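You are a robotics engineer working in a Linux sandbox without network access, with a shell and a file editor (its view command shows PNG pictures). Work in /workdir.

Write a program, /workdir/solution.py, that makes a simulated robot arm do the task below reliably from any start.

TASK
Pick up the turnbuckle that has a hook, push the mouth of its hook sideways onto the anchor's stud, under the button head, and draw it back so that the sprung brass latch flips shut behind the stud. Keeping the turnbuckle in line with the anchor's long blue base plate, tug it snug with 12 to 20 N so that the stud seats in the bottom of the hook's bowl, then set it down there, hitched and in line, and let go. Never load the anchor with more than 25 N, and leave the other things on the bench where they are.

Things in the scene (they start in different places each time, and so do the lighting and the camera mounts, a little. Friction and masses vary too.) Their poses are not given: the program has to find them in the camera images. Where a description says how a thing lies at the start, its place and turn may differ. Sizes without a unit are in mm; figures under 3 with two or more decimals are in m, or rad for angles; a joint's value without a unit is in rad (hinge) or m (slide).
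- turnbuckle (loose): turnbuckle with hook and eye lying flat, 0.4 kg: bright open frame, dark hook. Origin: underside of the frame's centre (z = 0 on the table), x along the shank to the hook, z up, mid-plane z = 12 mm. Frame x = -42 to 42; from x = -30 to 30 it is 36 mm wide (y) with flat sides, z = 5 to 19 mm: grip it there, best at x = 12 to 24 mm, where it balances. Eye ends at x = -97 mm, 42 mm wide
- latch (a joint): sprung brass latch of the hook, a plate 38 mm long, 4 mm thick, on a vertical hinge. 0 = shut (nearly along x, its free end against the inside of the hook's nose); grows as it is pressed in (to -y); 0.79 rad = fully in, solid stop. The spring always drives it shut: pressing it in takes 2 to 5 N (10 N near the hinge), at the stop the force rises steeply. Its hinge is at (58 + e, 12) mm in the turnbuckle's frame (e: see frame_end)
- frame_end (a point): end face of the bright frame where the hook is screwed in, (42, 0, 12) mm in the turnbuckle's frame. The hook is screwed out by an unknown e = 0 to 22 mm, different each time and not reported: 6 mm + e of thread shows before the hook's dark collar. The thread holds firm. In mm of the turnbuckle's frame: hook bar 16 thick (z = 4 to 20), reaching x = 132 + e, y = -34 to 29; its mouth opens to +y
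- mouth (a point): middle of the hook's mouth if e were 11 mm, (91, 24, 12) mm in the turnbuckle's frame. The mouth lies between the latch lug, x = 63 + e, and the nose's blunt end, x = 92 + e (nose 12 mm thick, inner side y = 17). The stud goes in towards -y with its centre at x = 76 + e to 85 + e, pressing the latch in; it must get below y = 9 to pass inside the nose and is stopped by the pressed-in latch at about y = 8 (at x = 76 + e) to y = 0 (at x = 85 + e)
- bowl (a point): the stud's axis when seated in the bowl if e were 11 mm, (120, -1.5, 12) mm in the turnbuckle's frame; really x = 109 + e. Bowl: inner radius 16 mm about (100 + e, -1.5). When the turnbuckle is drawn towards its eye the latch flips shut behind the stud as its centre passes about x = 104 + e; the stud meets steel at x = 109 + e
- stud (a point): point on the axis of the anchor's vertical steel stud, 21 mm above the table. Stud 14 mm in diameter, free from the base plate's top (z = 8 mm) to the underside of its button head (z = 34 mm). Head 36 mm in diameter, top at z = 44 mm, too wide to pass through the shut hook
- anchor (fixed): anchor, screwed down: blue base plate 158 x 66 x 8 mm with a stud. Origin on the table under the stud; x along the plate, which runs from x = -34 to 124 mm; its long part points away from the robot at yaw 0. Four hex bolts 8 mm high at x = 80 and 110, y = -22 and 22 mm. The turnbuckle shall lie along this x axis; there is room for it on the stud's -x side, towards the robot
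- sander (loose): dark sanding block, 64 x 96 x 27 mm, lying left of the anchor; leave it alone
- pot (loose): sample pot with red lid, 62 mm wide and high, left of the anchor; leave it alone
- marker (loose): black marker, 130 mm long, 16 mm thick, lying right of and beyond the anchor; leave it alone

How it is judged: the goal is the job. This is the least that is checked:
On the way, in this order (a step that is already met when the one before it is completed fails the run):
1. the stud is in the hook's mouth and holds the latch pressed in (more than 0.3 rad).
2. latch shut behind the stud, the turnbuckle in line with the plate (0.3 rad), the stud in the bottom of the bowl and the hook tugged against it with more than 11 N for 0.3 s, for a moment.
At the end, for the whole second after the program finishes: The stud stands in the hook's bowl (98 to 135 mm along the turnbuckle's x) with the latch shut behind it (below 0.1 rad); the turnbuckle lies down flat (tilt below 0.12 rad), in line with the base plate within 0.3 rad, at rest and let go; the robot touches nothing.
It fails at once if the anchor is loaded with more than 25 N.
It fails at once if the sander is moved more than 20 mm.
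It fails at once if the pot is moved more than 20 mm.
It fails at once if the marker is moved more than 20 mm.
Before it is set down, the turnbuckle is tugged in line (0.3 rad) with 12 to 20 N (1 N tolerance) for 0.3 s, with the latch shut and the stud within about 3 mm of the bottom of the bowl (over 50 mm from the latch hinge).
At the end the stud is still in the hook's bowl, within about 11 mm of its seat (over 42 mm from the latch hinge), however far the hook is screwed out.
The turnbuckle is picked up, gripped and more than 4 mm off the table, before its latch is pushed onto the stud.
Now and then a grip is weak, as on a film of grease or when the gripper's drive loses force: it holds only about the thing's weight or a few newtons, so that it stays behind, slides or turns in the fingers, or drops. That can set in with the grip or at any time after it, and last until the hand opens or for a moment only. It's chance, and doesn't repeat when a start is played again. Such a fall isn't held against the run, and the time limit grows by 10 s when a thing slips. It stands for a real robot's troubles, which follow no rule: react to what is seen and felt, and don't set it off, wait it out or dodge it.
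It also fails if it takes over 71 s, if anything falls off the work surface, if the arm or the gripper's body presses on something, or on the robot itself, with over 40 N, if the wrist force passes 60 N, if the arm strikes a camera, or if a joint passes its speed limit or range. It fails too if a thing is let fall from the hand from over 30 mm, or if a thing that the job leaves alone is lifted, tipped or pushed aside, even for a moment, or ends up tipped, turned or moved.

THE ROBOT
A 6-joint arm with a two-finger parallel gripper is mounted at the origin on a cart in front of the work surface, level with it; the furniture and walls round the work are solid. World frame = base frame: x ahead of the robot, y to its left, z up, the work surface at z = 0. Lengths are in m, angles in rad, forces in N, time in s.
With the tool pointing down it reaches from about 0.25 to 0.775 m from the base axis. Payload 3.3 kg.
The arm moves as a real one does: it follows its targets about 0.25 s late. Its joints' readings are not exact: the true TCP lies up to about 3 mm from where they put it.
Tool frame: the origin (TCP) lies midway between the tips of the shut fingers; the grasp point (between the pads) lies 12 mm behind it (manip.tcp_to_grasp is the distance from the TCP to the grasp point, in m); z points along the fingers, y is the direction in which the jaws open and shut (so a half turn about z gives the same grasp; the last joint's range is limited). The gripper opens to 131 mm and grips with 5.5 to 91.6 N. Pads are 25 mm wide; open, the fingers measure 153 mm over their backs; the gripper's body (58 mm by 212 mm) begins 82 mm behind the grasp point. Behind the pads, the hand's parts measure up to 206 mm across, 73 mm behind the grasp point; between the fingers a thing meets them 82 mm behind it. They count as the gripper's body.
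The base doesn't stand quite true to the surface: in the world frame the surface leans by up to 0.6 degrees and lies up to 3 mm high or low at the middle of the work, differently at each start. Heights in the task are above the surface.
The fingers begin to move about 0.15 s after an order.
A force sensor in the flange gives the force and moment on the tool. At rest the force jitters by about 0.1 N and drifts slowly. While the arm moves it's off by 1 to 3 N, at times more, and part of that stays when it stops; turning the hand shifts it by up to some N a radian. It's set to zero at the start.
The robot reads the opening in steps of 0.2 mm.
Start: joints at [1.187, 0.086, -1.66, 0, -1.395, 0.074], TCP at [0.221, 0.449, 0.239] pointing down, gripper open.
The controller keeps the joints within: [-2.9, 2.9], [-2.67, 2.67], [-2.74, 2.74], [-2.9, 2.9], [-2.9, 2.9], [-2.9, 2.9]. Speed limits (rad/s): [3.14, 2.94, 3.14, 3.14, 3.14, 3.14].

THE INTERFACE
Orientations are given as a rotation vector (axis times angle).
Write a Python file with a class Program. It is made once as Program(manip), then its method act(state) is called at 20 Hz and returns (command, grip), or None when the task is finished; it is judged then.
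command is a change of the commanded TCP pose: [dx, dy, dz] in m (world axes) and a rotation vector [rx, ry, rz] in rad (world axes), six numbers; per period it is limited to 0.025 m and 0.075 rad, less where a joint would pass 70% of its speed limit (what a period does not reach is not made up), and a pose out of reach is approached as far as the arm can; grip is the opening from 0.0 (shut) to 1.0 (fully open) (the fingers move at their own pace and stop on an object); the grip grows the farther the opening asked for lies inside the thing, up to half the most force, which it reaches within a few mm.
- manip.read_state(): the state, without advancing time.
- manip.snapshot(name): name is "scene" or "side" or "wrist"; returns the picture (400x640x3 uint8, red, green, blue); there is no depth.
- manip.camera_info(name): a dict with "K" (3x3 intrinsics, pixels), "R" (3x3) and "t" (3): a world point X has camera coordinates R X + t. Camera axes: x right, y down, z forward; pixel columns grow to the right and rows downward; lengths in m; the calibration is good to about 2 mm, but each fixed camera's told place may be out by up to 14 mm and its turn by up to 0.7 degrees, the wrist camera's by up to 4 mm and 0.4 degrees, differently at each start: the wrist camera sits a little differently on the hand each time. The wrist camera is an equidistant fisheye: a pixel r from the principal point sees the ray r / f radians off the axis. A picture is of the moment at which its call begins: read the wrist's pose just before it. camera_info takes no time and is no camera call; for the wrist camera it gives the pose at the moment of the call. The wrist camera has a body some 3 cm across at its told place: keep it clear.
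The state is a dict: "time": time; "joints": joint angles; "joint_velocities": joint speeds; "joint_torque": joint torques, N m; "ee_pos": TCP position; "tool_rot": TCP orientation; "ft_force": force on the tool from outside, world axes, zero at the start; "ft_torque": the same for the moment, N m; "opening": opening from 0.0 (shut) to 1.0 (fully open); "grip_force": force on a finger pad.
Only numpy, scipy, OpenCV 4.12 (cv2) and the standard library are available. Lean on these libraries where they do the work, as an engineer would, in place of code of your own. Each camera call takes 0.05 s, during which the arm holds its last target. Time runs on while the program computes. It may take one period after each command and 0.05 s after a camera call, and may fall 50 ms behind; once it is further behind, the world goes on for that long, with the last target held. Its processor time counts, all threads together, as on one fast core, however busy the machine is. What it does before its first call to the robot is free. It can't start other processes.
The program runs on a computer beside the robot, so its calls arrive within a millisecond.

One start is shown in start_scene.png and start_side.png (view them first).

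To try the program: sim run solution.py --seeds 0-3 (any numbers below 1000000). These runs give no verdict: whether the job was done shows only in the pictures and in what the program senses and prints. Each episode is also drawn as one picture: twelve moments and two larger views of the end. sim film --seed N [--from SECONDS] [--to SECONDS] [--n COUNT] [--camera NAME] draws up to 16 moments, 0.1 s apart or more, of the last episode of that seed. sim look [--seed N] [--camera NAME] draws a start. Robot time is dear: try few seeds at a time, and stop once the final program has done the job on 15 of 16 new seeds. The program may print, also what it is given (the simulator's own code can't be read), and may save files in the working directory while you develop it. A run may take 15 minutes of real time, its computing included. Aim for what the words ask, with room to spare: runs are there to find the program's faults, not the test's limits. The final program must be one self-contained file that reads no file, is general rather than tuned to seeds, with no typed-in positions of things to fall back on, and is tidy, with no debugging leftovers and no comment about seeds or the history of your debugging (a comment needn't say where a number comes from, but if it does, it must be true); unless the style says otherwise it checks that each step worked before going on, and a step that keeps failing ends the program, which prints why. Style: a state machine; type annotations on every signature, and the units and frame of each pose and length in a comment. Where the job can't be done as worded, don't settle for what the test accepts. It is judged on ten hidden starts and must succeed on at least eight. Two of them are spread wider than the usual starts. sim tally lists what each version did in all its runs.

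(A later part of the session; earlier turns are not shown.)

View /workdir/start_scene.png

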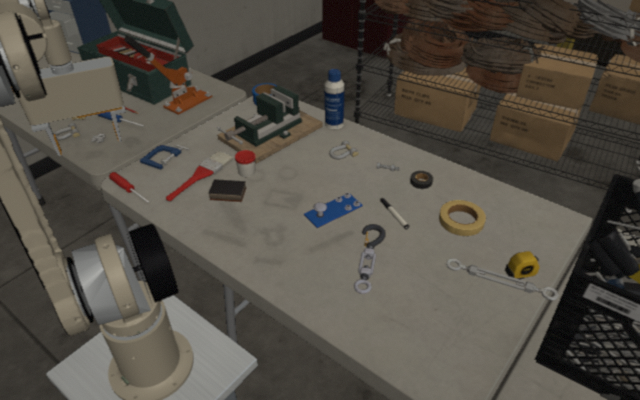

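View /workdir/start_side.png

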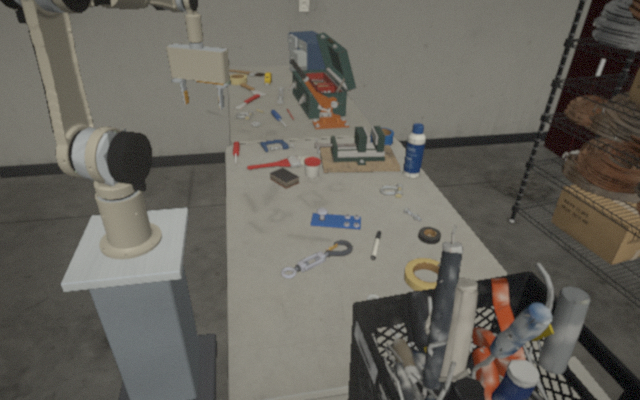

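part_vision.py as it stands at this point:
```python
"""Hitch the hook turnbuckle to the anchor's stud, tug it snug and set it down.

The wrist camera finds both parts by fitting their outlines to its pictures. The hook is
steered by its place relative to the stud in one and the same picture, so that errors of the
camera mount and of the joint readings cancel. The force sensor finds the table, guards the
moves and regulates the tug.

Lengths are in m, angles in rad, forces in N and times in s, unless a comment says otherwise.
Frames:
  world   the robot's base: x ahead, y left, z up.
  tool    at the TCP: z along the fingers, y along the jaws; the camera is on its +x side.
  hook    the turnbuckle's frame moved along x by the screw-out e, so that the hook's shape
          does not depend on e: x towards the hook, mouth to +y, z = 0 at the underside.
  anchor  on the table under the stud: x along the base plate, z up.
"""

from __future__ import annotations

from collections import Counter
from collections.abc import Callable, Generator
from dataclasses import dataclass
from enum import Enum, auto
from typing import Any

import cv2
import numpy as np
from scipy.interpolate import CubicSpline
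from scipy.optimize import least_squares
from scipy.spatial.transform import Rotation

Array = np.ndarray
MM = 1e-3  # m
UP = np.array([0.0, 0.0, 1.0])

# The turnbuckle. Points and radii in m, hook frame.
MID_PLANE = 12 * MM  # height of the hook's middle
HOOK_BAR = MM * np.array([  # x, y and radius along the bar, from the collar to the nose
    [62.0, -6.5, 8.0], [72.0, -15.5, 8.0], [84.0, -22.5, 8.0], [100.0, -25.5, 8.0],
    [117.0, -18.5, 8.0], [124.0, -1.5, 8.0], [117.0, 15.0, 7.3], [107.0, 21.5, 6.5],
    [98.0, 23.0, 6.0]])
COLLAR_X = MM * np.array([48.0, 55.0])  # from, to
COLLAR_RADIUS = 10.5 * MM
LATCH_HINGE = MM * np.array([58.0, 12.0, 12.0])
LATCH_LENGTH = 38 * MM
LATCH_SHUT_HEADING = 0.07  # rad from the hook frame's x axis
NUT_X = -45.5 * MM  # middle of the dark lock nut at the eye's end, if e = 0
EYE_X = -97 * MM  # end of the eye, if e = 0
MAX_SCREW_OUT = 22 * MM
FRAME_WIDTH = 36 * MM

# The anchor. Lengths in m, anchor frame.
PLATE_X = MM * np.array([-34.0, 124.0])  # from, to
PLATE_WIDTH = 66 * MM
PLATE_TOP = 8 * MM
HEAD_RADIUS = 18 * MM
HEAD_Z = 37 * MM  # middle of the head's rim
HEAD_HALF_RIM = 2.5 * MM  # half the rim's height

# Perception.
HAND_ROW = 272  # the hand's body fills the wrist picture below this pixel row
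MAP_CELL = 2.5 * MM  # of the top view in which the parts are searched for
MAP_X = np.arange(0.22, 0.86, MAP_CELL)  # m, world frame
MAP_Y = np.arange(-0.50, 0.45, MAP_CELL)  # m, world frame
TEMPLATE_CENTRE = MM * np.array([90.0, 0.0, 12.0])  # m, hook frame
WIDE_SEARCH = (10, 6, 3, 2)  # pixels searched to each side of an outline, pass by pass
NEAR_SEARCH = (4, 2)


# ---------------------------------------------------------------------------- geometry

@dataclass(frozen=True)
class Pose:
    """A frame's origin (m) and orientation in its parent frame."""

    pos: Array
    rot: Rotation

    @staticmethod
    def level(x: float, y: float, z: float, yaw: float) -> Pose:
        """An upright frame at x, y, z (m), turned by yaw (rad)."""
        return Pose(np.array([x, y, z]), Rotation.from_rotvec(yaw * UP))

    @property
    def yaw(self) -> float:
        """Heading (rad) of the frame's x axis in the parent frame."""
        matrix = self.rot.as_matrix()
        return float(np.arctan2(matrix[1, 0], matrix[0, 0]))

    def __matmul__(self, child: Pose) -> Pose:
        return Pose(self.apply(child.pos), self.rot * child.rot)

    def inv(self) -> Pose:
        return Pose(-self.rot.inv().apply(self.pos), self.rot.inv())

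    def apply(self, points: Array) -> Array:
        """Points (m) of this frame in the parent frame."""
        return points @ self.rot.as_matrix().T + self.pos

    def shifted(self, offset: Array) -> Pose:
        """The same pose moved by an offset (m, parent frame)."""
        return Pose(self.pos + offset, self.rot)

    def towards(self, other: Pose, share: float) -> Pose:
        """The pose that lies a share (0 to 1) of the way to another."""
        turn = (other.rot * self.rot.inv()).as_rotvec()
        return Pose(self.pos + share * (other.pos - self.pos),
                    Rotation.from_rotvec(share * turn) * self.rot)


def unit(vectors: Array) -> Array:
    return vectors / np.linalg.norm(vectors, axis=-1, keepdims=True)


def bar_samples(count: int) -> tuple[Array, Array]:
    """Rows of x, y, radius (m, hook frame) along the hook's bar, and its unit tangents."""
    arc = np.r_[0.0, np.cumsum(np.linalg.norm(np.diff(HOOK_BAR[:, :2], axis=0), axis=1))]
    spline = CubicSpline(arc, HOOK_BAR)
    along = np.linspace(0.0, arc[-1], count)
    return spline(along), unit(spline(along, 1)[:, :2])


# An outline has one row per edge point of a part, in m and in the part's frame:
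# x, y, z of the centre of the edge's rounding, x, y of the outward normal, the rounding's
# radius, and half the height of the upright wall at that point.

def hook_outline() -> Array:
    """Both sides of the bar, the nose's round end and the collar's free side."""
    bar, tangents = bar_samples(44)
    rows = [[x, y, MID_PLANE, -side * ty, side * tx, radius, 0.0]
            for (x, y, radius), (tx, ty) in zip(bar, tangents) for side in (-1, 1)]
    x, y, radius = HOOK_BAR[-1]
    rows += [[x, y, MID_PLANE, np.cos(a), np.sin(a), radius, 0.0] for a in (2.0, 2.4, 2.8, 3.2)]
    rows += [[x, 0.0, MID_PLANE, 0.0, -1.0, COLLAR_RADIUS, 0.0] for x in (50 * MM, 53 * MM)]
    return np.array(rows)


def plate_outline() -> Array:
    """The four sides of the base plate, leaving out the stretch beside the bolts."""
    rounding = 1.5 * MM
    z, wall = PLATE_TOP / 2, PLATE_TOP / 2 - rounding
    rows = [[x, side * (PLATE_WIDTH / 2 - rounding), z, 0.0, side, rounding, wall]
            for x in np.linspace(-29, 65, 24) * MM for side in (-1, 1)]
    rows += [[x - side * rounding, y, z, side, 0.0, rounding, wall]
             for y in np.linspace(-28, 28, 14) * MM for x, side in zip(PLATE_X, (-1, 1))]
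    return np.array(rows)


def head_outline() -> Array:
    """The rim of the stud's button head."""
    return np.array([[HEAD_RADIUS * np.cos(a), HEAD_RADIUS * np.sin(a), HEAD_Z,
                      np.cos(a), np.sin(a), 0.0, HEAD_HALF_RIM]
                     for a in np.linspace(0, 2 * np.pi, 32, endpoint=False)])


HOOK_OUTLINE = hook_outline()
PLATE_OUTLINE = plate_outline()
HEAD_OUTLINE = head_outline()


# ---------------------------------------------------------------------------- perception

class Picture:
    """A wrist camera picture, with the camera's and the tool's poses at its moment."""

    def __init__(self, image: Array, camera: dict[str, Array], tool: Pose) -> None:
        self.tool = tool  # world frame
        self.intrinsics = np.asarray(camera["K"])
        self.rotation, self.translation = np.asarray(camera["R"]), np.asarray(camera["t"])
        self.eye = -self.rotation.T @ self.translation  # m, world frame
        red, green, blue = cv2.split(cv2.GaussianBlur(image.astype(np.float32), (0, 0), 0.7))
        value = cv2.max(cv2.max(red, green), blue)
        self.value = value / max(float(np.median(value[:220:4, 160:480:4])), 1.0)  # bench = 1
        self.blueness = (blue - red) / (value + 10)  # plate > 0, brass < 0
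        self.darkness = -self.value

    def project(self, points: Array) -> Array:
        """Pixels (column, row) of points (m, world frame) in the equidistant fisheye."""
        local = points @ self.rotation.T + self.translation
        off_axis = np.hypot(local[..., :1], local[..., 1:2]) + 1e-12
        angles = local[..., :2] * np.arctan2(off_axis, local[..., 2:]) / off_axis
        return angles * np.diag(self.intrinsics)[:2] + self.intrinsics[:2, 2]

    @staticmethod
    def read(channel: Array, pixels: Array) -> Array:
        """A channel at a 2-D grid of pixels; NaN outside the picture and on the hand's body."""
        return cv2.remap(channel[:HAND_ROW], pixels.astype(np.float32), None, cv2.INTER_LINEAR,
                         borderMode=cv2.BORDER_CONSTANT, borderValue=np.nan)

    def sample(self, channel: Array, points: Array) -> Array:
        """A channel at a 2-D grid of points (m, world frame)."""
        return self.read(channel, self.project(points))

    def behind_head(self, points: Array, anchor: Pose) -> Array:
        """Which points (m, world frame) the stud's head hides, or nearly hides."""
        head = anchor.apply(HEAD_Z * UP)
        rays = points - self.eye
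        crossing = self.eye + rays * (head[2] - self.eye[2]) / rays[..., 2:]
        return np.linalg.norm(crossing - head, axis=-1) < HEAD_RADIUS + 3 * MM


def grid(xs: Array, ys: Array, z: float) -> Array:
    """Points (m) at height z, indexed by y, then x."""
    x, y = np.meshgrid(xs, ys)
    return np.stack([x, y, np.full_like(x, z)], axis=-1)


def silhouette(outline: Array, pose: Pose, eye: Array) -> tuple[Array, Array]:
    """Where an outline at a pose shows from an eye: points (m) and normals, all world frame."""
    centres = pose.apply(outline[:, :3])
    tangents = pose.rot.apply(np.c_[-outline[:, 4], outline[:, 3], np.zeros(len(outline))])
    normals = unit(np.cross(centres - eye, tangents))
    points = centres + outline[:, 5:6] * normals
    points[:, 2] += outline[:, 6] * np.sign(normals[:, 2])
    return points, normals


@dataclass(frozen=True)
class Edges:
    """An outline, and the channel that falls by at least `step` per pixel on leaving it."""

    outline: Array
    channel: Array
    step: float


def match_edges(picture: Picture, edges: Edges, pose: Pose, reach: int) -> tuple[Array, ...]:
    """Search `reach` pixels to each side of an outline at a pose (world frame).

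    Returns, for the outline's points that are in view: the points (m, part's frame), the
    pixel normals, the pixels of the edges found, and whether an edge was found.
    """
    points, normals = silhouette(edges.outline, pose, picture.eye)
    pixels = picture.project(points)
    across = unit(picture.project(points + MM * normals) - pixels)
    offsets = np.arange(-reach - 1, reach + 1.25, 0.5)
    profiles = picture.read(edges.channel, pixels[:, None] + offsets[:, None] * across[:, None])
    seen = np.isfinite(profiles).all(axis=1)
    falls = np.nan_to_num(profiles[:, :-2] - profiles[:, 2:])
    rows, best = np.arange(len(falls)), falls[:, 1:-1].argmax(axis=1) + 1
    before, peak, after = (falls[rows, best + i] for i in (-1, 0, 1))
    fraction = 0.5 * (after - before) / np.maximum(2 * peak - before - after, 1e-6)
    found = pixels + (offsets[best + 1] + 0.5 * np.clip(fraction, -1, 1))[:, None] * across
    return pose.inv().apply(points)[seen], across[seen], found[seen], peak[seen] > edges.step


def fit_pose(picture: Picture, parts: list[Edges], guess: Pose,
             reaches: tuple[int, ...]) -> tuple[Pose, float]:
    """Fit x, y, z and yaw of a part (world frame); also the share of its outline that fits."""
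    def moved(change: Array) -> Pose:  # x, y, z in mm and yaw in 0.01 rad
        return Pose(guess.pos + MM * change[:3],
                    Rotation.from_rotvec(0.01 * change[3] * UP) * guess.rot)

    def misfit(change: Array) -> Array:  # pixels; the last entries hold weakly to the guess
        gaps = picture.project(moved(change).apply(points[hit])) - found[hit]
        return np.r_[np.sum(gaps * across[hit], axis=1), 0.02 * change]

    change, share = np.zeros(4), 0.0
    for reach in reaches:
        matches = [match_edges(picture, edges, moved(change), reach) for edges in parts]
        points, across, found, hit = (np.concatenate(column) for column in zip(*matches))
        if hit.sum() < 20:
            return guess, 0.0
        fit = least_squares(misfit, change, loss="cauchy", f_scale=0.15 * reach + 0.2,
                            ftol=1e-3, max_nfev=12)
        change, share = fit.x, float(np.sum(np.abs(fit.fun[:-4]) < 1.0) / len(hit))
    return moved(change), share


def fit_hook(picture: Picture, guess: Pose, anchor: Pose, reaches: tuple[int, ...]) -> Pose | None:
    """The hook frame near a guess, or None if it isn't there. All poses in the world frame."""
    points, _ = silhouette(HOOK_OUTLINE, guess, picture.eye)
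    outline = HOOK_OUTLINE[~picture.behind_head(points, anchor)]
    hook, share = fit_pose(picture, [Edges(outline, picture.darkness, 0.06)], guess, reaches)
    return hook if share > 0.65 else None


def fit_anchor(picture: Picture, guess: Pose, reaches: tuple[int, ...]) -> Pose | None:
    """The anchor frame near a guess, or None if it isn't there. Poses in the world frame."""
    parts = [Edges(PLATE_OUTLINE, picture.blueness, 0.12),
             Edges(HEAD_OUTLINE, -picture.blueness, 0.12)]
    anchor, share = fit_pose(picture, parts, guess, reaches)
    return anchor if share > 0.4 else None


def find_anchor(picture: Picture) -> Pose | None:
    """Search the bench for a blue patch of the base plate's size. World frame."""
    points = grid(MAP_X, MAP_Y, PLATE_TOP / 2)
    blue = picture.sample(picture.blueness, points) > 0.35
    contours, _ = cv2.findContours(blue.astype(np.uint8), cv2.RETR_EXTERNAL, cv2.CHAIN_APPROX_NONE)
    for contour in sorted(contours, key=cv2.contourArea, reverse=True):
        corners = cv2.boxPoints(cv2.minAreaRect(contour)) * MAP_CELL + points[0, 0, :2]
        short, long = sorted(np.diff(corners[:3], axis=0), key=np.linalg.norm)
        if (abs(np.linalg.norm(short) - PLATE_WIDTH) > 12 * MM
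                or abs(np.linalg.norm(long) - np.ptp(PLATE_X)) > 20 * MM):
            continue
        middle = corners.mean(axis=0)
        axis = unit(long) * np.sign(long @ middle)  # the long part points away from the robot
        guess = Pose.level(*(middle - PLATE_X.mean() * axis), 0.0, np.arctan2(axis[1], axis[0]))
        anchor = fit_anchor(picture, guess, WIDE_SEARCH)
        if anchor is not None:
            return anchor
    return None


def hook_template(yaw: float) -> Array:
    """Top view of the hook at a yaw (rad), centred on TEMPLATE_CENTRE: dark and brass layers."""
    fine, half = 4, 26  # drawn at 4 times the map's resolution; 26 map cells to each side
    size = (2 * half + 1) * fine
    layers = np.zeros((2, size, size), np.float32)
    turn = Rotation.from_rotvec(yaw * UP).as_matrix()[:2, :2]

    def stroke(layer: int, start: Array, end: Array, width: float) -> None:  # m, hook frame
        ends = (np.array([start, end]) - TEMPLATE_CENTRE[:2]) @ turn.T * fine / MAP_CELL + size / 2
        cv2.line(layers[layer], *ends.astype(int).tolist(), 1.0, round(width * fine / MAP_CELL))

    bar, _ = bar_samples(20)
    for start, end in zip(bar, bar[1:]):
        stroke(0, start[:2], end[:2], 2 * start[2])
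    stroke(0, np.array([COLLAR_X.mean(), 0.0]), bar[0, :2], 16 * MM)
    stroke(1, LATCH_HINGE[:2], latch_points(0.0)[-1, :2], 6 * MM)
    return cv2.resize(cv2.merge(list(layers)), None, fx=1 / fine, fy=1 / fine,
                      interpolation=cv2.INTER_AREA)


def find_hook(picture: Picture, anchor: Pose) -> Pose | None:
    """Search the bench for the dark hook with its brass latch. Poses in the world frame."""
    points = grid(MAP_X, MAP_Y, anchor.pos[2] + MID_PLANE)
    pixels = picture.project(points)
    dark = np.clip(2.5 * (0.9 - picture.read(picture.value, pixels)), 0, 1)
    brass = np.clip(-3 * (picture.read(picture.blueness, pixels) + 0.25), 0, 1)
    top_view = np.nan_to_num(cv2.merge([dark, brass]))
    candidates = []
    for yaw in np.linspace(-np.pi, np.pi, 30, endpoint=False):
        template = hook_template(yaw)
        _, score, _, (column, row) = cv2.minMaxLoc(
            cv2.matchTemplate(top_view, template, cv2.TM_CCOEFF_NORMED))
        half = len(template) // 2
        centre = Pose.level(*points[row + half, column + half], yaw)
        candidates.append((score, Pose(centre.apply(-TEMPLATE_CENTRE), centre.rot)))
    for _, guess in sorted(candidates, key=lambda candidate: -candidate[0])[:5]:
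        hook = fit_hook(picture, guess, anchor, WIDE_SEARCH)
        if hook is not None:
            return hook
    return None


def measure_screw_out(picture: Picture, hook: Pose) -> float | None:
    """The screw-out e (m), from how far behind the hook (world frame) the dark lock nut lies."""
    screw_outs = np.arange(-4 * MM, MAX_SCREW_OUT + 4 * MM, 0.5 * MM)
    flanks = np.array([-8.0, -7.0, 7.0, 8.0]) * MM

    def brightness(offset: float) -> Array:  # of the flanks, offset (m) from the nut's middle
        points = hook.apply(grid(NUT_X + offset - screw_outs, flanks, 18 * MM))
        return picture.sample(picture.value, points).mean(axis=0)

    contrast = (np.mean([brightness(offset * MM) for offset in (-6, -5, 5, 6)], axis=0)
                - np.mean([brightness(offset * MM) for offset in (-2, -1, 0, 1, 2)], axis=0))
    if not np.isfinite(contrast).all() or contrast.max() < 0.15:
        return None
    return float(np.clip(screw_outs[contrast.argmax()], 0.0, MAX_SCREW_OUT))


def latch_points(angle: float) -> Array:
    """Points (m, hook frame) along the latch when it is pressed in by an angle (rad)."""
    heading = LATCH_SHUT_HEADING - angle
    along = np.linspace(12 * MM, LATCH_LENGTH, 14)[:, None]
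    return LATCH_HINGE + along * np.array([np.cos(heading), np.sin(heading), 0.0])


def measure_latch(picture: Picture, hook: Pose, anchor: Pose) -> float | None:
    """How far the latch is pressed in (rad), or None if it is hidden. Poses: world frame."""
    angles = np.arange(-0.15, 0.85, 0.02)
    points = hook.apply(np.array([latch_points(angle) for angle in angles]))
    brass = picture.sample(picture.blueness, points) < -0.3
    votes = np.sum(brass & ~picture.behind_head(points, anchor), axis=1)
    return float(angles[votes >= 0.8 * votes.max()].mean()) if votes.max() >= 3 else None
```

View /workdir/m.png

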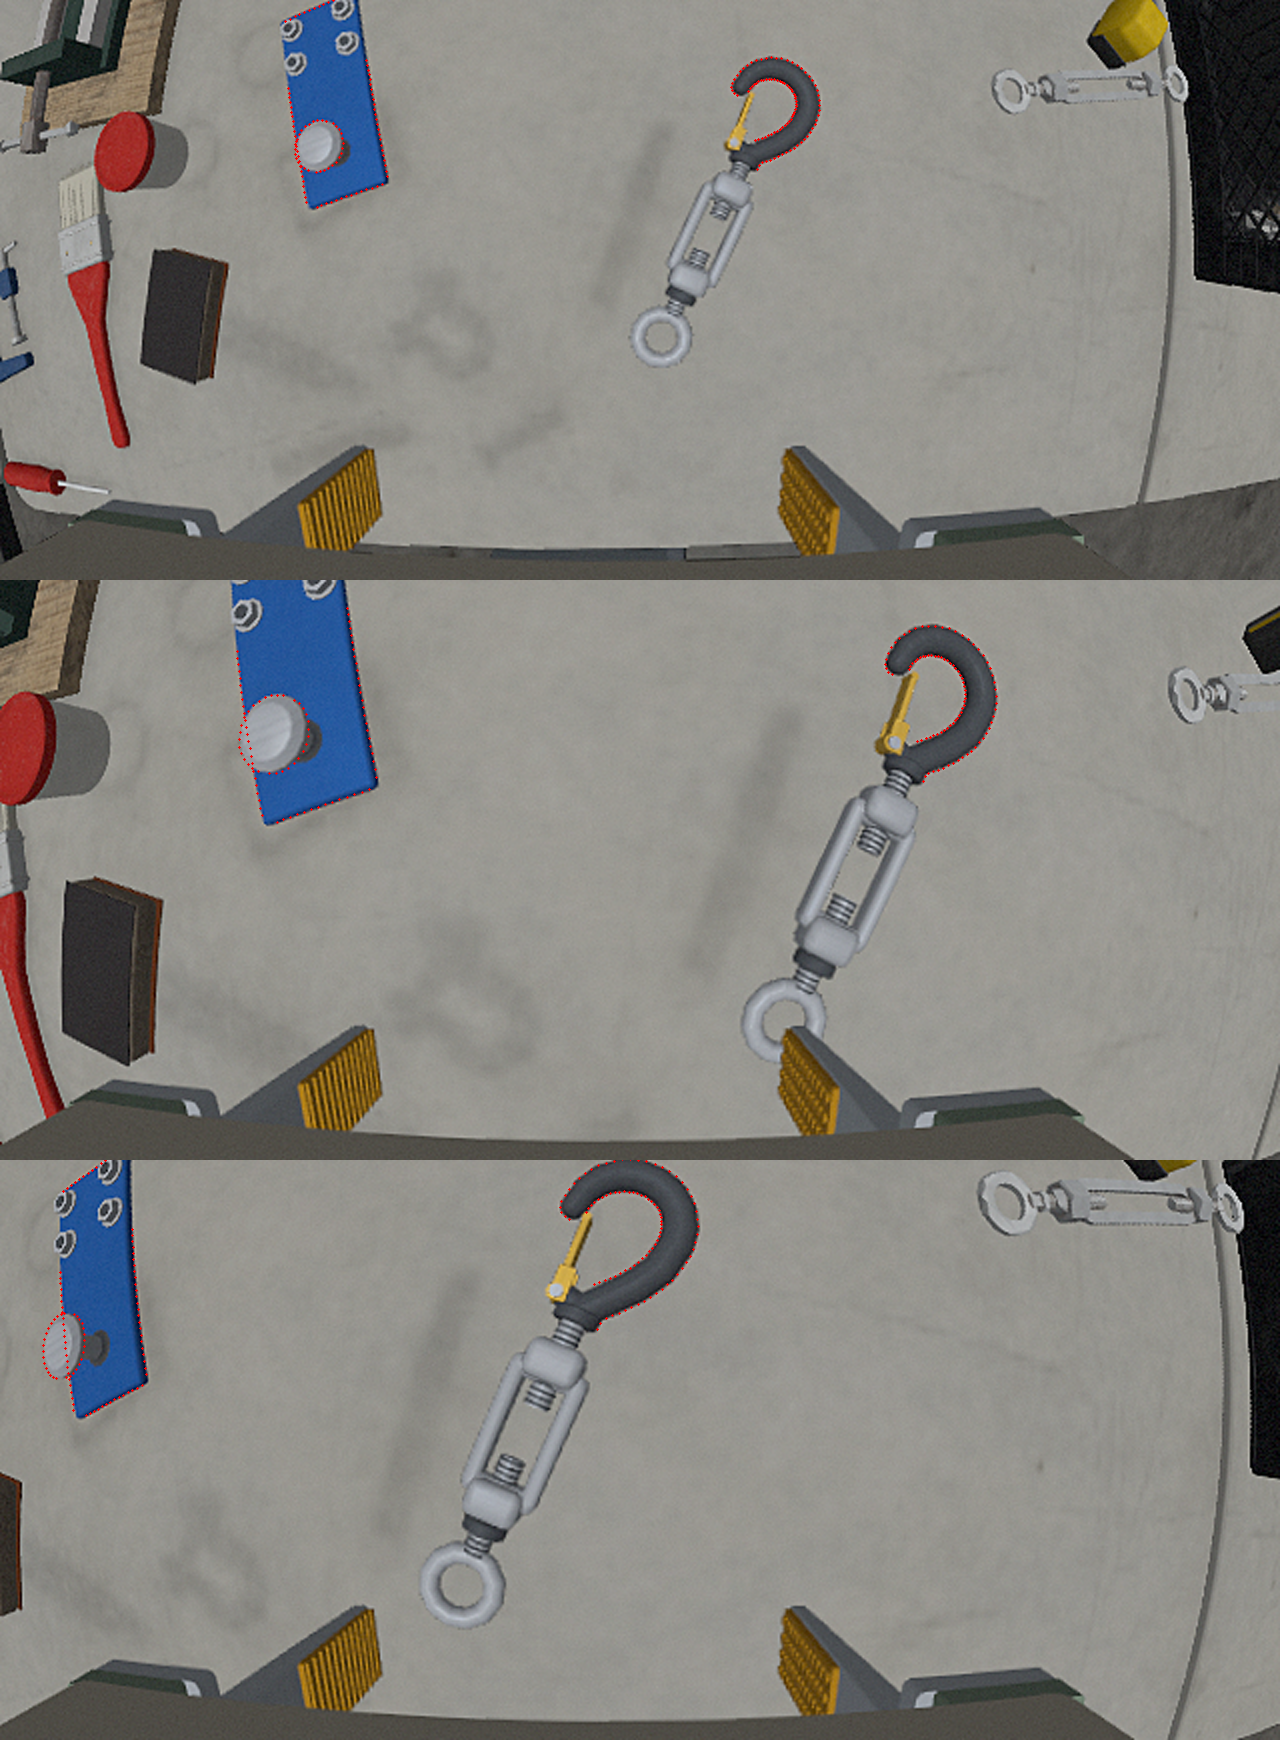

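```bash
cd /workdir; cat > part_control.py <<'E'


# ---------------------------------------------------------------------------- planning

FINGERS_DOWN = Rotation.from_rotvec([np.pi, 0.0, 0.0])  # tool frame in a level frame


def tool_over(frame: Pose, x: float, z: float) -> Pose:
    """The tool (world frame) pointing down at x, z (m) of a frame, jaws across its x axis."""
    return frame @ Pose(np.array([x, 0.0, z]), FINGERS_DOWN)


def hook_at(anchor: Pose, stud: Array, height: float) -> Pose:
    """The hook (world frame) in line, at a height (m), with the stud at x, y (m, hook frame)."""
    return anchor @ Pose.level(-stud[0], -stud[1], height, 0.0)


def stud_in(hook: Pose, anchor: Pose) -> Array:
    """The stud's x, y (m) in the hook frame. Both poses in the world frame."""
    return hook.inv().apply(anchor.apply((RIDE_HEIGHT + MID_PLANE) * UP))[:2]


def misalignment(hook: Pose, anchor: Pose) -> float:
    """The angle (rad) between the turnbuckle and the base plate."""
    return abs((anchor.inv() @ hook).yaw)


def pitched(hook: Pose, angle: float) -> Pose:
    """A hook pose with its hook end tipped up by an angle (rad) about the bowl."""
    turn = Rotation.from_rotvec([0.0, -angle, 0.0])
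    pivot = np.r_[SEAT, MID_PLANE]
    return hook @ Pose(pivot - turn.apply(pivot), turn)


def resting(hook: Pose, anchor: Pose) -> Pose:
    """A hook pose (world frame) as it lies: level, or tipped up if it is on the base plate."""
    level = Pose.level(*hook.pos, hook.yaw)
    x, y, _ = (anchor.inv() @ level).apply(HOOK_BAR * [1, 1, 0]).T
    on_plate = np.any((x > PLATE_X[0]) & (x < PLATE_X[1]) & (np.abs(y) < PLATE_WIDTH / 2))
    return pitched(level, REST_PITCH) if on_plate else level


def head_clearance(hook: Pose, anchor: Pose) -> tuple[float, Array]:
    """Gap (m) seen from above between turnbuckle and stud head, and the way (world) to widen it."""
    body = [[x, 0.0, 21 * MM] for x in np.linspace(EYE_X, COLLAR_X[0], 16)]
    latch = latch_points(0.0) * [1, 1, 0] + [0.0, 0.0, 3 * MM]
    discs = np.vstack([bar_samples(20)[0], body, latch])  # x, y, radius
    spokes = discs[:, :2] - stud_in(hook, anchor)
    gaps = np.linalg.norm(spokes, axis=1) - discs[:, 2] - HEAD_RADIUS
    return float(gaps.min()), hook.rot.apply(np.r_[unit(spokes[gaps.argmin()]), 0.0])


def is_in_hook(stud: Array) -> bool:
    """Whether the stud (m, hook frame) is in the hook's mouth or further in."""
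    ring = np.vstack([HOOK_BAR[:, :2], [[94 * MM, 32 * MM], [62 * MM, 32 * MM]]])
    return cv2.pointPolygonTest(ring.astype(np.float32), stud.tolist(), False) > 0


# ---------------------------------------------------------------------------- the robot

Motion = Generator[Pose, None, None]  # yields the TCP's target (world frame) for each period


class Setback(Exception):
    """A step did not work; the message says why."""


class Arm:
    """Moves and sensing. All poses and forces are in the world frame."""

    def __init__(self, manip: Any) -> None:
        self.manip = manip
        self.state: dict[str, Any] = manip.read_state()
        self.target = self.tool  # the commanded TCP pose
        self.opening = MAX_OPENING  # m, as ordered
        self.tare = np.zeros(3)  # N

    @property
    def tool(self) -> Pose:
        return Pose(np.array(self.state["ee_pos"]), Rotation.from_rotvec(self.state["tool_rot"]))

    @property
    def load(self) -> Array:
        """Force (N) on the tool since the last tare."""
        return np.asarray(self.state["ft_force"]) - self.tare

    @property
    def gap(self) -> float:
        """Distance (m) between the pads."""
        return float(self.state["opening"]) * MAX_OPENING

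    def command(self, wanted: Pose) -> tuple[Array, float]:
        """The command that takes the target to a pose, as far as one period allows."""
        shift = wanted.pos - self.target.pos
        turn = (wanted.rot * self.target.rot.inv()).as_rotvec()
        share = 1 / max(1.0, np.linalg.norm(shift) / MAX_STEP, np.linalg.norm(turn) / MAX_TURN)
        self.target = self.target.towards(wanted, share)
        return share * np.r_[shift, turn], self.opening / MAX_OPENING

    def look(self) -> Picture:
        self.state = self.manip.read_state()
        camera = self.manip.camera_info("wrist")
        return Picture(self.manip.snapshot("wrist"), camera, self.tool)

    def wait(self, duration: float) -> Motion:
        for _ in range(round(duration / PERIOD)):
            yield self.target

    def settle(self) -> Motion:
        """Wait until the arm has caught up with its target and stands still."""
        yield from self.wait(LAG)
        for _ in range(round(1.0 / PERIOD)):
            before = self.tool.pos
            yield self.target
            if np.linalg.norm(self.tool.pos - before) < 0.15 * MM:
                break
        if np.linalg.norm(self.tool.pos - self.target.pos) > 5 * MM:
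            self.target = self.tool  # the controller has cut the commands short

    def zero_force(self) -> Motion:
        readings = []
        for _ in range(4):
            yield self.target
            readings.append(self.state["ft_force"])
        self.tare = np.mean(readings, axis=0)

    def move(self, goal: Pose, speed: float, smooth: bool = True) -> Motion:
        """Go straight to a pose at a mean speed (m/s), with or without easing in and out."""
        start = self.target
        duration = max(np.linalg.norm(goal.pos - start.pos) / speed,
                       (goal.rot * start.rot.inv()).magnitude() / TURN_SPEED,
                       0.4 if smooth else PERIOD)
        for share in np.linspace(0, 1, int(np.ceil(duration / PERIOD)) + 1)[1:]:
            yield start.towards(goal, share * share * (3 - 2 * share) if smooth else share)

    def go(self, goal: Pose, speed: float) -> Motion:
        yield from self.move(goal, speed)
        yield from self.settle()

    def touch_down(self, depth: float, force: float) -> Generator[Pose, None, bool]:
        """Sink until pushed up with a force (N), by a depth (m) at most; whether it touched."""
        for _ in range(round(depth / (TOUCH_SPEED * PERIOD))):
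            if self.load[2] > force:
                yield Pose(np.r_[self.target.pos[:2], self.tool.pos[2]], self.target.rot)
                return True
            yield self.target.shifted(-TOUCH_SPEED * PERIOD * UP)
        return False

    def set_fingers(self, opening: float) -> Motion:
        """Order an opening (m) and wait until the fingers have stopped."""
        self.opening = opening
        yield from self.wait(0.3)
        for _ in range(round(1.5 / PERIOD)):
            before = self.gap
            yield from self.wait(0.1)
            if abs(self.gap - before) < 0.3 * MM:
                return


# ---------------------------------------------------------------------------- the job

class State(Enum):
    SURVEY = auto()
    INSPECT = auto()
    GRASP = auto()
    LIFT = auto()
    CARRY = auto()
    ALIGN = auto()
    PUSH_ON = auto()
    DRAW_BACK = auto()
    TUG = auto()
    SET_DOWN = auto()
    VERIFY = auto()
    RECOVER = auto()
    DONE = auto()


Step = Generator[Pose, None, State]  # a motion that ends by naming the next state


class Program:
    """The state machine: each state checks its own result, or raises a Setback."""

    anchor: Pose  # world frame
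    hook: Pose  # world frame, as last seen
    held: Pose  # the hook in the tool frame, as last seen
    gripped: Pose  # the hook in the tool frame when the fingers closed
    screw_out: float  # m

    def __init__(self, manip: Any) -> None:
        self.arm = Arm(manip)
        self.holding = False
        self.steps: dict[State, Callable[[], Step]] = {
            State.SURVEY: self.survey, State.INSPECT: self.inspect, State.GRASP: self.grasp,
            State.LIFT: self.lift, State.CARRY: self.carry, State.ALIGN: self.align,
            State.PUSH_ON: self.push_on, State.DRAW_BACK: self.draw_back, State.TUG: self.tug,
            State.SET_DOWN: self.set_down, State.VERIFY: self.verify, State.RECOVER: self.recover}
        self.targets = self.run()

    def act(self, state: dict[str, Any]) -> tuple[Array, float] | None:
        self.arm.state = state
        target = next(self.targets, None)
        return None if target is None else self.arm.command(target)

    def run(self) -> Motion:
        state = State.SURVEY
        setbacks: Counter[State] = Counter()
        while state is not State.DONE:
            try:
                state = yield from self.steps[state]()
            except Setback as setback:
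                self.report(f"{state.name} failed: {setback}")
                setbacks[state] += 1
                yield self.arm.tool  # stop where the arm is now
                if setbacks[state] == MAX_SETBACKS:
                    yield from self.let_go()
                    self.report(f"giving up, {state.name} keeps failing: {setback}")
                    return
                state = State.SURVEY if state in (State.SURVEY, State.INSPECT) else State.RECOVER

    def report(self, message: str) -> None:
        print(f"{self.arm.state['time']:5.1f} s  {message}")

    # ---- helpers

    def tool_for(self, hook: Pose) -> Pose:
        """The TCP pose that puts the held hook at a pose. Both in the world frame."""
        return hook @ self.held.inv()

    def check_grip(self, picture: Picture) -> None:
        """Update the held hook's pose from a picture; a Setback if it has slipped."""
        hook = fit_hook(picture, picture.tool @ self.held, self.anchor, NEAR_SEARCH)
        if hook is None:
            raise Setback("the hook is no longer where it was held")
        self.hook, self.held = hook, picture.tool.inv() @ hook
        slip = self.gripped.inv() @ self.held
        shift = np.linalg.norm(slip.apply(HOOK_MIDDLE) - HOOK_MIDDLE)
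        if shift > MAX_SLIP or slip.rot.magnitude() > MAX_SLIP_TURN:
            raise Setback(f"the hook has slipped {shift / MM:.0f} mm in the fingers")

    def watched(self, motion: Motion, max_load: float) -> Motion:
        """Run a motion, watching the force (N) every period and the grip five times a second."""
        for count, target in enumerate(motion, 1):
            load = np.linalg.norm(self.arm.load)
            if load > max_load:
                raise Setback(f"met an unexpected force of {load:.0f} N")
            if abs(self.arm.gap - FRAME_WIDTH) > GAP_TOLERANCE:
                raise Setback("the frame is no longer square between the pads")
            yield target
            if count % 4 == 0:
                self.check_grip(self.arm.look())

    def measure_held(self) -> Picture:
        """With the arm at rest, update the held hook and the anchor from one picture."""
        picture = self.arm.look()
        anchor = fit_anchor(picture, self.anchor, WIDE_SEARCH)
        if anchor is None:
            raise Setback("the anchor is not where it was seen")
        self.anchor = anchor
        self.check_grip(picture)
        return picture

    def slide(self, path: Array, speed: float) -> Motion:
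        """Move the hook so that the stud follows a path (m, hook frame) at a speed (m/s)."""
        def motion() -> Motion:
            for stud in path:
                goal = self.tool_for(hook_at(self.anchor, stud, RIDE_HEIGHT))
                yield from self.arm.move(goal, speed, smooth=False)
            yield from self.arm.settle()

        yield from self.watched(motion(), MAX_SLIDE_LOAD)

    def let_go(self) -> Motion:
        """Put down whatever is held, open the fingers and raise them clear."""
        if self.holding and self.arm.gap > FRAME_WIDTH / 3:
            yield from self.arm.wait(LAG)
            yield from self.arm.zero_force()
            height = self.arm.tool.pos[2] - self.grasp_level
            yield from self.arm.touch_down(height + 3 * MM, LANDING_FORCE)
        yield from self.release()

    def release(self) -> Motion:
        yield from self.arm.set_fingers(GRASP_OPENING)
        self.holding = False
        rise = max(self.anchor.pos[2] + CLEAR_HEIGHT - self.arm.target.pos[2], 0.0)
        yield from self.arm.move(self.arm.target.shifted(rise * UP), 0.12)

    def look_over(self) -> Generator[Pose, None, Picture]:
        """Hover over the lying turnbuckle and update its pose and the anchor's."""
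        level = Pose.level(*self.hook.pos, self.hook.yaw)
        yield from self.arm.go(tool_over(level, *INSPECT_SPOT), TRAVEL_SPEED / 2)
        picture = self.arm.look()
        if np.linalg.norm(self.hook.apply(HOOK_MIDDLE) - self.anchor.pos) < 0.12:
            self.anchor = fit_anchor(picture, self.anchor, WIDE_SEARCH) or self.anchor
        hook = fit_hook(picture, level, self.anchor, WIDE_SEARCH) or find_hook(picture, self.anchor)
        if hook is not None:
            hook = fit_hook(picture, resting(hook, self.anchor), self.anchor, WIDE_SEARCH[1:])
        if hook is None:
            raise Setback("the hook is not where it was last seen")
        self.hook = hook
        return picture

    # ---- states

    def survey(self) -> Step:
        """Find the anchor and the turnbuckle from high above."""
        for x, y, z in SURVEY_SPOTS:
            yield from self.arm.go(Pose(np.array([x, y, z]), FINGERS_DOWN), TRAVEL_SPEED)
            picture = self.arm.look()
            anchor = find_anchor(picture)
            hook = anchor and find_hook(picture, anchor)
            if hook is not None:
                self.anchor, self.hook = anchor, hook
                return State.INSPECT
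        raise Setback("cannot see both the anchor and the hook")

    def inspect(self) -> Step:
        """Measure the turnbuckle from close by."""
        self.arm.opening = GRASP_OPENING
        for _ in range(2):
            picture = yield from self.look_over()
            screw_out = measure_screw_out(picture, self.hook)
            if screw_out is not None:
                self.screw_out = screw_out
                return State.GRASP
        raise Setback("cannot see the turnbuckle's lock nut")

    def grasp(self) -> Step:
        """Straddle the frame where it balances, feel for the table, and close just above it."""
        arm = self.arm
        balance = np.interp(self.screw_out, [0.0, MAX_SCREW_OUT], BALANCE_X) - self.screw_out
        yield from arm.move(tool_over(self.hook, balance, CLEAR_HEIGHT), 0.15)
        yield from arm.go(tool_over(self.hook, balance, TOUCH_START), 0.08)
        yield from arm.zero_force()
        if not (yield from arm.touch_down(2 * TOUCH_START, TOUCH_FORCE)):
            raise Setback("the fingers did not find the table")
        yield arm.target.shifted(TIP_CLEARANCE * UP)
        self.grasp_level = arm.target.pos[2]
        yield from arm.wait(0.1)
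        yield from arm.set_fingers(0.0)
        if abs(arm.gap - FRAME_WIDTH) > GAP_TOLERANCE:
            raise Setback(f"the fingers closed to {arm.gap / MM:.0f} mm, not on the frame")
        picture = arm.look()
        level = Pose.level(*arm.tool.pos[:2], self.hook.pos[2], arm.tool.yaw)
        guess = Pose(level.apply(np.array([-balance, 0.0, 0.0])), self.hook.rot)
        hook = (fit_hook(picture, self.hook, self.anchor, WIDE_SEARCH)
                or fit_hook(picture, guess, self.anchor, WIDE_SEARCH))
        if hook is None:
            raise Setback("cannot see the hook in the hand")
        self.hook = hook
        self.held = self.gripped = picture.tool.inv() @ hook
        self.holding = True
        yield from arm.zero_force()
        return State.LIFT

    def lift(self) -> Step:
        """Raise the turnbuckle; under the stud's head, no higher than the stud is free."""
        arm = self.arm
        gap, _ = head_clearance(self.hook, self.anchor)
        if gap > MIN_HEAD_GAP:
            yield from self.watched(arm.go(arm.target.shifted(CARRY_HEIGHT * UP), 0.05),
                                    MAX_SLIDE_LOAD)
            self.check_grip(arm.look())
            return State.CARRY
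        self.measure_held()
        raised = Pose.level(*self.hook.pos[:2], self.anchor.pos[2] + RIDE_HEIGHT, self.hook.yaw)
        yield from self.watched(arm.go(self.tool_for(raised), 0.015), MAX_SLIDE_LOAD)
        self.measure_held()
        stud = stud_in(self.hook, self.anchor)
        if is_in_hook(stud):
            return State.DRAW_BACK if stud[0] > DRAW_PATH[0, 0] else State.PUSH_ON
        gap, away = head_clearance(self.hook, self.anchor)
        clear = arm.target.shifted((2 * MIN_HEAD_GAP - gap) * away)
        yield from self.watched(arm.go(clear, SLIDE_SPEED), MAX_SLIDE_LOAD)
        self.check_grip(arm.look())
        return State.CARRY

    def carry(self) -> Step:
        """Bring the hook's mouth beside the stud: low, unless the stud is in the way."""
        arm = self.arm
        goal = self.tool_for(hook_at(self.anchor, ENTRY, CARRY_HEIGHT))
        route = [goal]
        if any(head_clearance(arm.target.towards(goal, share) @ self.held, self.anchor)[0]
               < MIN_HEAD_GAP for share in np.linspace(0.05, 1, 20)):
            over = self.tool_for(hook_at(self.anchor, ENTRY, OVER_HEAD_HEIGHT))
            route = [Pose(np.r_[arm.target.pos[:2], over.pos[2]], arm.target.rot), over, goal]
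        for pose in route:
            yield from self.watched(arm.go(pose, CARRY_SPEED), MAX_CARRY_LOAD)
        return State.ALIGN

    def align(self) -> Step:
        """Servo the hook into line, its mouth facing the free part of the stud."""
        yield from self.arm.zero_force()
        for _ in range(5):
            self.measure_held()
            goal = hook_at(self.anchor, ENTRY, RIDE_HEIGHT)
            error = goal.apply(HOOK_MIDDLE) - self.hook.apply(HOOK_MIDDLE)
            if np.linalg.norm(error) < 1.5 * MM:
                yield from self.arm.zero_force()
                return State.PUSH_ON
            yield from self.watched(self.arm.go(self.tool_for(goal), 0.025), MAX_SLIDE_LOAD)
        raise Setback("the hook does not come to rest beside the stud")

    def push_on(self) -> Step:
        """Push the mouth sideways onto the stud until the latch is well pressed in."""
        if stud_in(self.hook, self.anchor)[1] > MOUTH[1]:
            yield from self.slide(MOUTH[None], 2 * SLIDE_SPEED)
            self.measure_held()
        ahead = PUSH_PATH[:, 1] < stud_in(self.hook, self.anchor)[1]
        ahead[-1] = True
        yield from self.slide(PUSH_PATH[ahead], SLIDE_SPEED)
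        self.measure_held()
        miss = np.linalg.norm(stud_in(self.hook, self.anchor) - PUSH_PATH[-1])
        if miss > 3.5 * MM:
            raise Setback(f"the stud is {miss / MM:.0f} mm from its place in the mouth")
        return State.DRAW_BACK

    def draw_back(self) -> Step:
        """Draw the hook back until the latch has flipped shut behind the stud."""
        ahead = DRAW_PATH[:, 0] > stud_in(self.hook, self.anchor)[0]
        ahead[-1] = True
        yield from self.slide(DRAW_PATH[ahead], SLIDE_SPEED)
        self.measure_held()
        return State.TUG

    def tug(self) -> Step:
        """Pull along the base plate until the force has stayed in its band long enough."""
        arm = self.arm
        along = self.anchor.rot.apply([1.0, 0.0, 0.0])
        start = arm.target

        def pull() -> Motion:
            in_band = 0.0  # s
            while in_band < TUG_TIME:
                if np.linalg.norm(arm.target.pos - start.pos) > MAX_TUG_TRAVEL:
                    raise Setback("the pull does not build up")
                force = arm.load @ along
                in_band = in_band + PERIOD if abs(force - TUG_FORCE) < TUG_BAND else 0.0
                yield arm.target.shifted(-TUG_GAIN * (TUG_FORCE - force) * PERIOD * along)

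        yield from self.watched(pull(), MAX_TUG_LOAD)
        force = arm.load @ along
        picture = self.measure_held()
        self.check_hitch(picture, 2.5 * MM)
        self.report(f"tugged snug with {force:.1f} N")
        return State.SET_DOWN

    def check_hitch(self, picture: Picture, slack: float) -> None:
        """A Setback unless in line, latched, and with the stud within a slack (m) of its seat."""
        play = np.linalg.norm(stud_in(self.hook, self.anchor) - SEAT)
        latch = measure_latch(picture, self.hook, self.anchor)
        if play > slack:
            raise Setback(f"the stud is {play / MM:.0f} mm from its seat")
        if latch is None or latch > 0.1:
            raise Setback("the latch is not seen shut")
        if misalignment(self.hook, self.anchor) > 0.15:
            raise Setback("the turnbuckle is out of line with the base plate")

    def set_down(self) -> Step:
        """Ease off, tip the turnbuckle as it will lie, lower it until it is borne, and let go."""
        arm = self.arm
        slack = stud_in(self.hook, self.anchor) - [1 * MM, 0.0]
        lying = pitched(hook_at(self.anchor, slack, RIDE_HEIGHT), REST_PITCH)
        yield from self.watched(arm.go(self.tool_for(lying), 0.01), MAX_TUG_LOAD)
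        yield from arm.zero_force()
        if not (yield from arm.touch_down(RIDE_HEIGHT + 3 * MM, LANDING_FORCE)):
            raise Setback("the turnbuckle did not land")
        self.hook = arm.tool @ self.held
        yield from self.release()
        return State.VERIFY

    def verify(self) -> Step:
        """Look at the result from above."""
        picture = yield from self.look_over()
        self.check_hitch(picture, 7 * MM)
        self.report("the turnbuckle lies hitched and in line")
        return State.DONE

    def recover(self) -> Step:
        """Put the turnbuckle down, to take it afresh from wherever it then lies."""
        if self.holding:
            self.hook = self.arm.tool @ self.held
            self.hook.pos[2] = self.anchor.pos[2]
        yield from self.let_go()
        return State.INSPECT
E
python3 - <<'E'
s=open('/workdir/part_vision.py').read()
s=s.replace("TEMPLATE_CENTRE = MM * np.array([90.0, 0.0, 12.0])  # m, hook frame\n","").replace("TEMPLATE_CENTRE","HOOK_MIDDLE")
s=s.replace("FRAME_WIDTH = 36 * MM\n","""FRAME_WIDTH = 36 * MM
BALANCE_X = MM * np.array([12.0, 24.0])  # turnbuckle's own frame, at the least and the most e
HOOK_MIDDLE = MM * np.array([90.0, 0.0, 12.0])
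REST_PITCH = 0.032  # rad, when the hook lies on the base plate and the frame on the table

# The stud's way into the hook: x, y in m, hook frame.
ENTRY = MM * np.array([81.0, 58.0])  # the stud's head is clear of the hook
MOUTH = MM * np.array([81.0, 35.0])
PUSH_PATH = MM * np.array([[81.0, 14.0], [84.0, 8.0]])  # between the nose and the latch's stop
DRAW_PATH = MM * np.array([[90.0, 3.0], [98.0, -1.0], [106.0, -1.5]])
SEAT = MM * np.array([109.0, -1.5])
""")
s=s.replace('''

# ---------------------------------------------------------------------------- geometry''','''
# The robot.
PERIOD = 0.05  # s
LAG = 0.25  # s by which the arm trails its target
MAX_STEP = 0.024  # m per period
MAX_TURN = 0.07  # rad per period
MAX_OPENING = 131 * MM

# Places of the TCP, and heights of the turnbuckle's underside above the table.
SURVEY_SPOTS = ((0.49, -0.02, 0.27), (0.40, -0.10, 0.27), (0.56, 0.06, 0.27))  # m, world frame
INSPECT_SPOT = (-30 * MM, 110 * MM)  # x, z, hook frame: the whole turnbuckle is in view
CLEAR_HEIGHT = 60 * MM  # fingertips above the table, clear of turnbuckle and stud
TOUCH_START = 10 * MM  # fingertips above the table as seen, where feeling for it begins
TIP_CLEARANCE = 2.5 * MM  # fingertips above the table while gripping
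CARRY_HEIGHT = 22 * MM  # clears the marker and the bolts
OVER_HEAD_HEIGHT = 54 * MM  # clears the stud's head
RIDE_HEIGHT = 9.5 * MM  # the hook is midway between the base plate and the head
MIN_HEAD_GAP = 8 * MM  # kept sideways from the stud's head while carrying

# Speeds, m/s.
TRAVEL_SPEED = 0.28
CARRY_SPEED = 0.12
SLIDE_SPEED = 0.014
TOUCH_SPEED = 0.008
TURN_SPEED = 0.7  # rad/s

# Forces, N.
TOUCH_FORCE = 3.0
LANDING_FORCE = 4.0  # about the turnbuckle's weight
MAX_CARRY_LOAD = 16.0
MAX_SLIDE_LOAD = 12.0
MAX_TUG_LOAD = 21.5
TUG_FORCE = 16.0
TUG_BAND = 2.5
TUG_TIME = 0.6  # s
TUG_GAIN = 0.15 * MM  # m/s for each N that the pull is short
MAX_TUG_TRAVEL = 14 * MM  # m

# The grip.
GRASP_OPENING = 68 * MM
GAP_TOLERANCE = 4 * MM
MAX_SLIP = 4 * MM  # of the hook, relative to the hand
MAX_SLIP_TURN = 0.06  # rad
MAX_SETBACKS = 4  # of any one state


# ---------------------------------------------------------------------------- geometry''',1)
open('/workdir/solution.py','w').write(s+open('/workdir/part_control.py').read())
E
rm part_control.py part_vision.py; sed -i 's/part_vision/solution/' vtest.py
cat > shim.py <<'E'

# ---- development shim
import pickle, glob, time as _t
np.set_printoptions(precision=1,suppress=True,linewidth=200)
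_P=Program
class Program(_P):
    def __init__(s,m):
        super().__init__(m); s.log=[]; s.shots=[]; s.cur=None
        for k,fn in list(s.steps.items()): s.steps[k]=s.wrap(k,fn)
        def look():
            a=s.arm; a.state=m.read_state(); c=m.camera_info('wrist'); im=m.snapshot('wrist')
            s.shots.append((s.cur,a.state,c,im,getattr(s,'hook',None) and (s.hook.pos.copy(),s.hook.rot.as_rotvec()),getattr(s,'anchor',None) and (s.anchor.pos.copy(),s.anchor.rot.as_rotvec()),getattr(s,'held',None) and (s.held.pos.copy(),s.held.rot.as_rotvec())))
            return Picture(im,c,a.tool)
        s.arm.look=look
    def wrap(s,k,fn):
        def g():
            s.cur=k.name; s.t0=s.arm.state['time']
            r=yield from fn()
            msg=f"{k.name} done"
            if getattr(s,'hook',None): msg+=f" stud {stud_in(s.hook,s.anchor)*1e3} dz {(s.hook.apply(HOOK_MIDDLE)[2]-s.anchor.pos[2]-.012)*1e3:.1f} yaw {s.hook.yaw:.3f} anchor {s.anchor.pos*1e3} {s.anchor.yaw:.3f} tcpz {s.arm.tool.pos[2]*1e3:.1f} F {s.arm.load}"
            if s.holding: msg+=f" held {s.held.apply(HOOK_MIDDLE)*1e3} {s.held.yaw:.3f}"
            if k.name=='INSPECT': msg+=f" e {s.screw_out*1e3:.1f}"
            s.report(msg); return r
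        return g
    def fault(s,st,r): return r
    def act(s,st):
        r=super().act(st)
        s.log.append((s.cur,st,s.arm.target.pos.copy(),s.arm.tare.copy()))
        if r is None or (st['time']>69 and not hasattr(s,'saved')):
            s.saved=1; k=len(glob.glob('data/r_*')); print('saved',k)
            pickle.dump((s.shots,s.log),open(f'data/r_{k}.pkl','wb'))
        return r and s.fault(st,r)
E
cat solution.py shim.py > dev.py; sim run dev.py --seeds 0
```

```text
seed 0: ran (35.93 s, 0.23 s of it while the program computed)
  peaks (forces smoothed over 0.04 s; joint_speed as a share of its limit): {'wrist_N': 25.95, 'joint_speed': 0.31}
  printed:
      2.6 s  SURVEY done stud [-52.1 267.9] dz -0.1 yaw -0.430 anchor [571.9 140.5  -2. ] 0.208 tcpz 270.5 F [ 4.7 -3.9 -0.3]
      4.9 s  INSPECT done stud [-48.6 268.2] dz 1.0 yaw -0.423 anchor [571.9 140.5  -2. ] 0.208 tcpz 108.6 F [ 4.7 -6.2  0.2] e 5.5
      9.2 s  GRASP done stud [-48.4 269. ] dz 2.6 yaw -0.423 anchor [571.9 140.5  -2. ] 0.208 tcpz 0.8 F [-0.1 -0.1  0. ] held [ 80.3   1.2 -11.6] 0.000
      9.4 s  LIFT failed: met an unexpected force of 14 N
     11.4 s  RECOVER done stud [-46.4 269.6] dz -0.5 yaw -0.423 anchor [571.9 140.5  -2. ] 0.208 tcpz 30.0 F [-0.1 -0.5  4.5]
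     12.6 s  INSPECT done stud [-50.7 267.4] dz 1.2 yaw -0.429 anchor [571.9 140.5  -2. ] 0.208 tcpz 108.0 F [0.6 0.2 4.6] e 5.5
     16.9 s  GRASP done stud [-50.2 267.2] dz 2.7 yaw -0.427 anchor [571.9 140.5  -2. ] 0.208 tcpz 0.7 F [ 0.1 -0.1 -0. ] held [ 80.7   0.8 -11.9] -0.004
     17.1 s  LIFT failed: met an unexpected force of 18 N
     19.1 s  RECOVER done stud [-47.6 268.2] dz -0.5 yaw -0.425 anchor [571.9 140.5  -2. ] 0.208 tcpz 29.9 F [-0.8 -0.1  4.2]
     20.3 s  INSPECT done stud [-51.3 266.4] dz 1.6 yaw -0.429 anchor [571.9 140.5  -2. ] 0.208 tcpz 108.0 F [ 0.2 -0.2  5.3] e 5.5
     24.6 s  GRASP done stud [-50.2 267.6] dz 2.4 yaw -0.424 anchor [571.9 140.5  -2. ] 0.208 tcpz 0.8 F [-0.1  0.  -0.1] held [ 80.4   1.  -11.5] -0.004
     24.8 s  LIFT failed: met an unexpected force of 13 N
     26.9 s  RECOVER done stud [-48.4 268. ] dz -0.5 yaw -0.426 anchor [571.9 140.5  -2. ] 0.208 tcpz 32.1 F [-0.7  0.7  4.6]
     28.1 s  INSPECT done stud [-52.5 265.9] dz 1.2 yaw -0.431 anchor [571.9 140.5  -2. ] 0.208 tcpz 108.0 F [0.6 0.1 4.7] e 5.5
     32.4 s  GRASP done stud [-52.1 265.7] dz 2.7 yaw -0.429 anchor [571.9 140.5  -2. ] 0.208 tcpz 0.7 F [-0.1 -0.  -0.3] held [ 80.6   0.8 -11.9] -0.003
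     32.6 s  LIFT failed: met an unexpected force of 17 N
     34.6 s  giving up, LIFT keeps failing: met an unexpected force of 17 N
    saved 0
seed 0 drawn, picture: /workdir/pics/film_3_0.png
1 run
```

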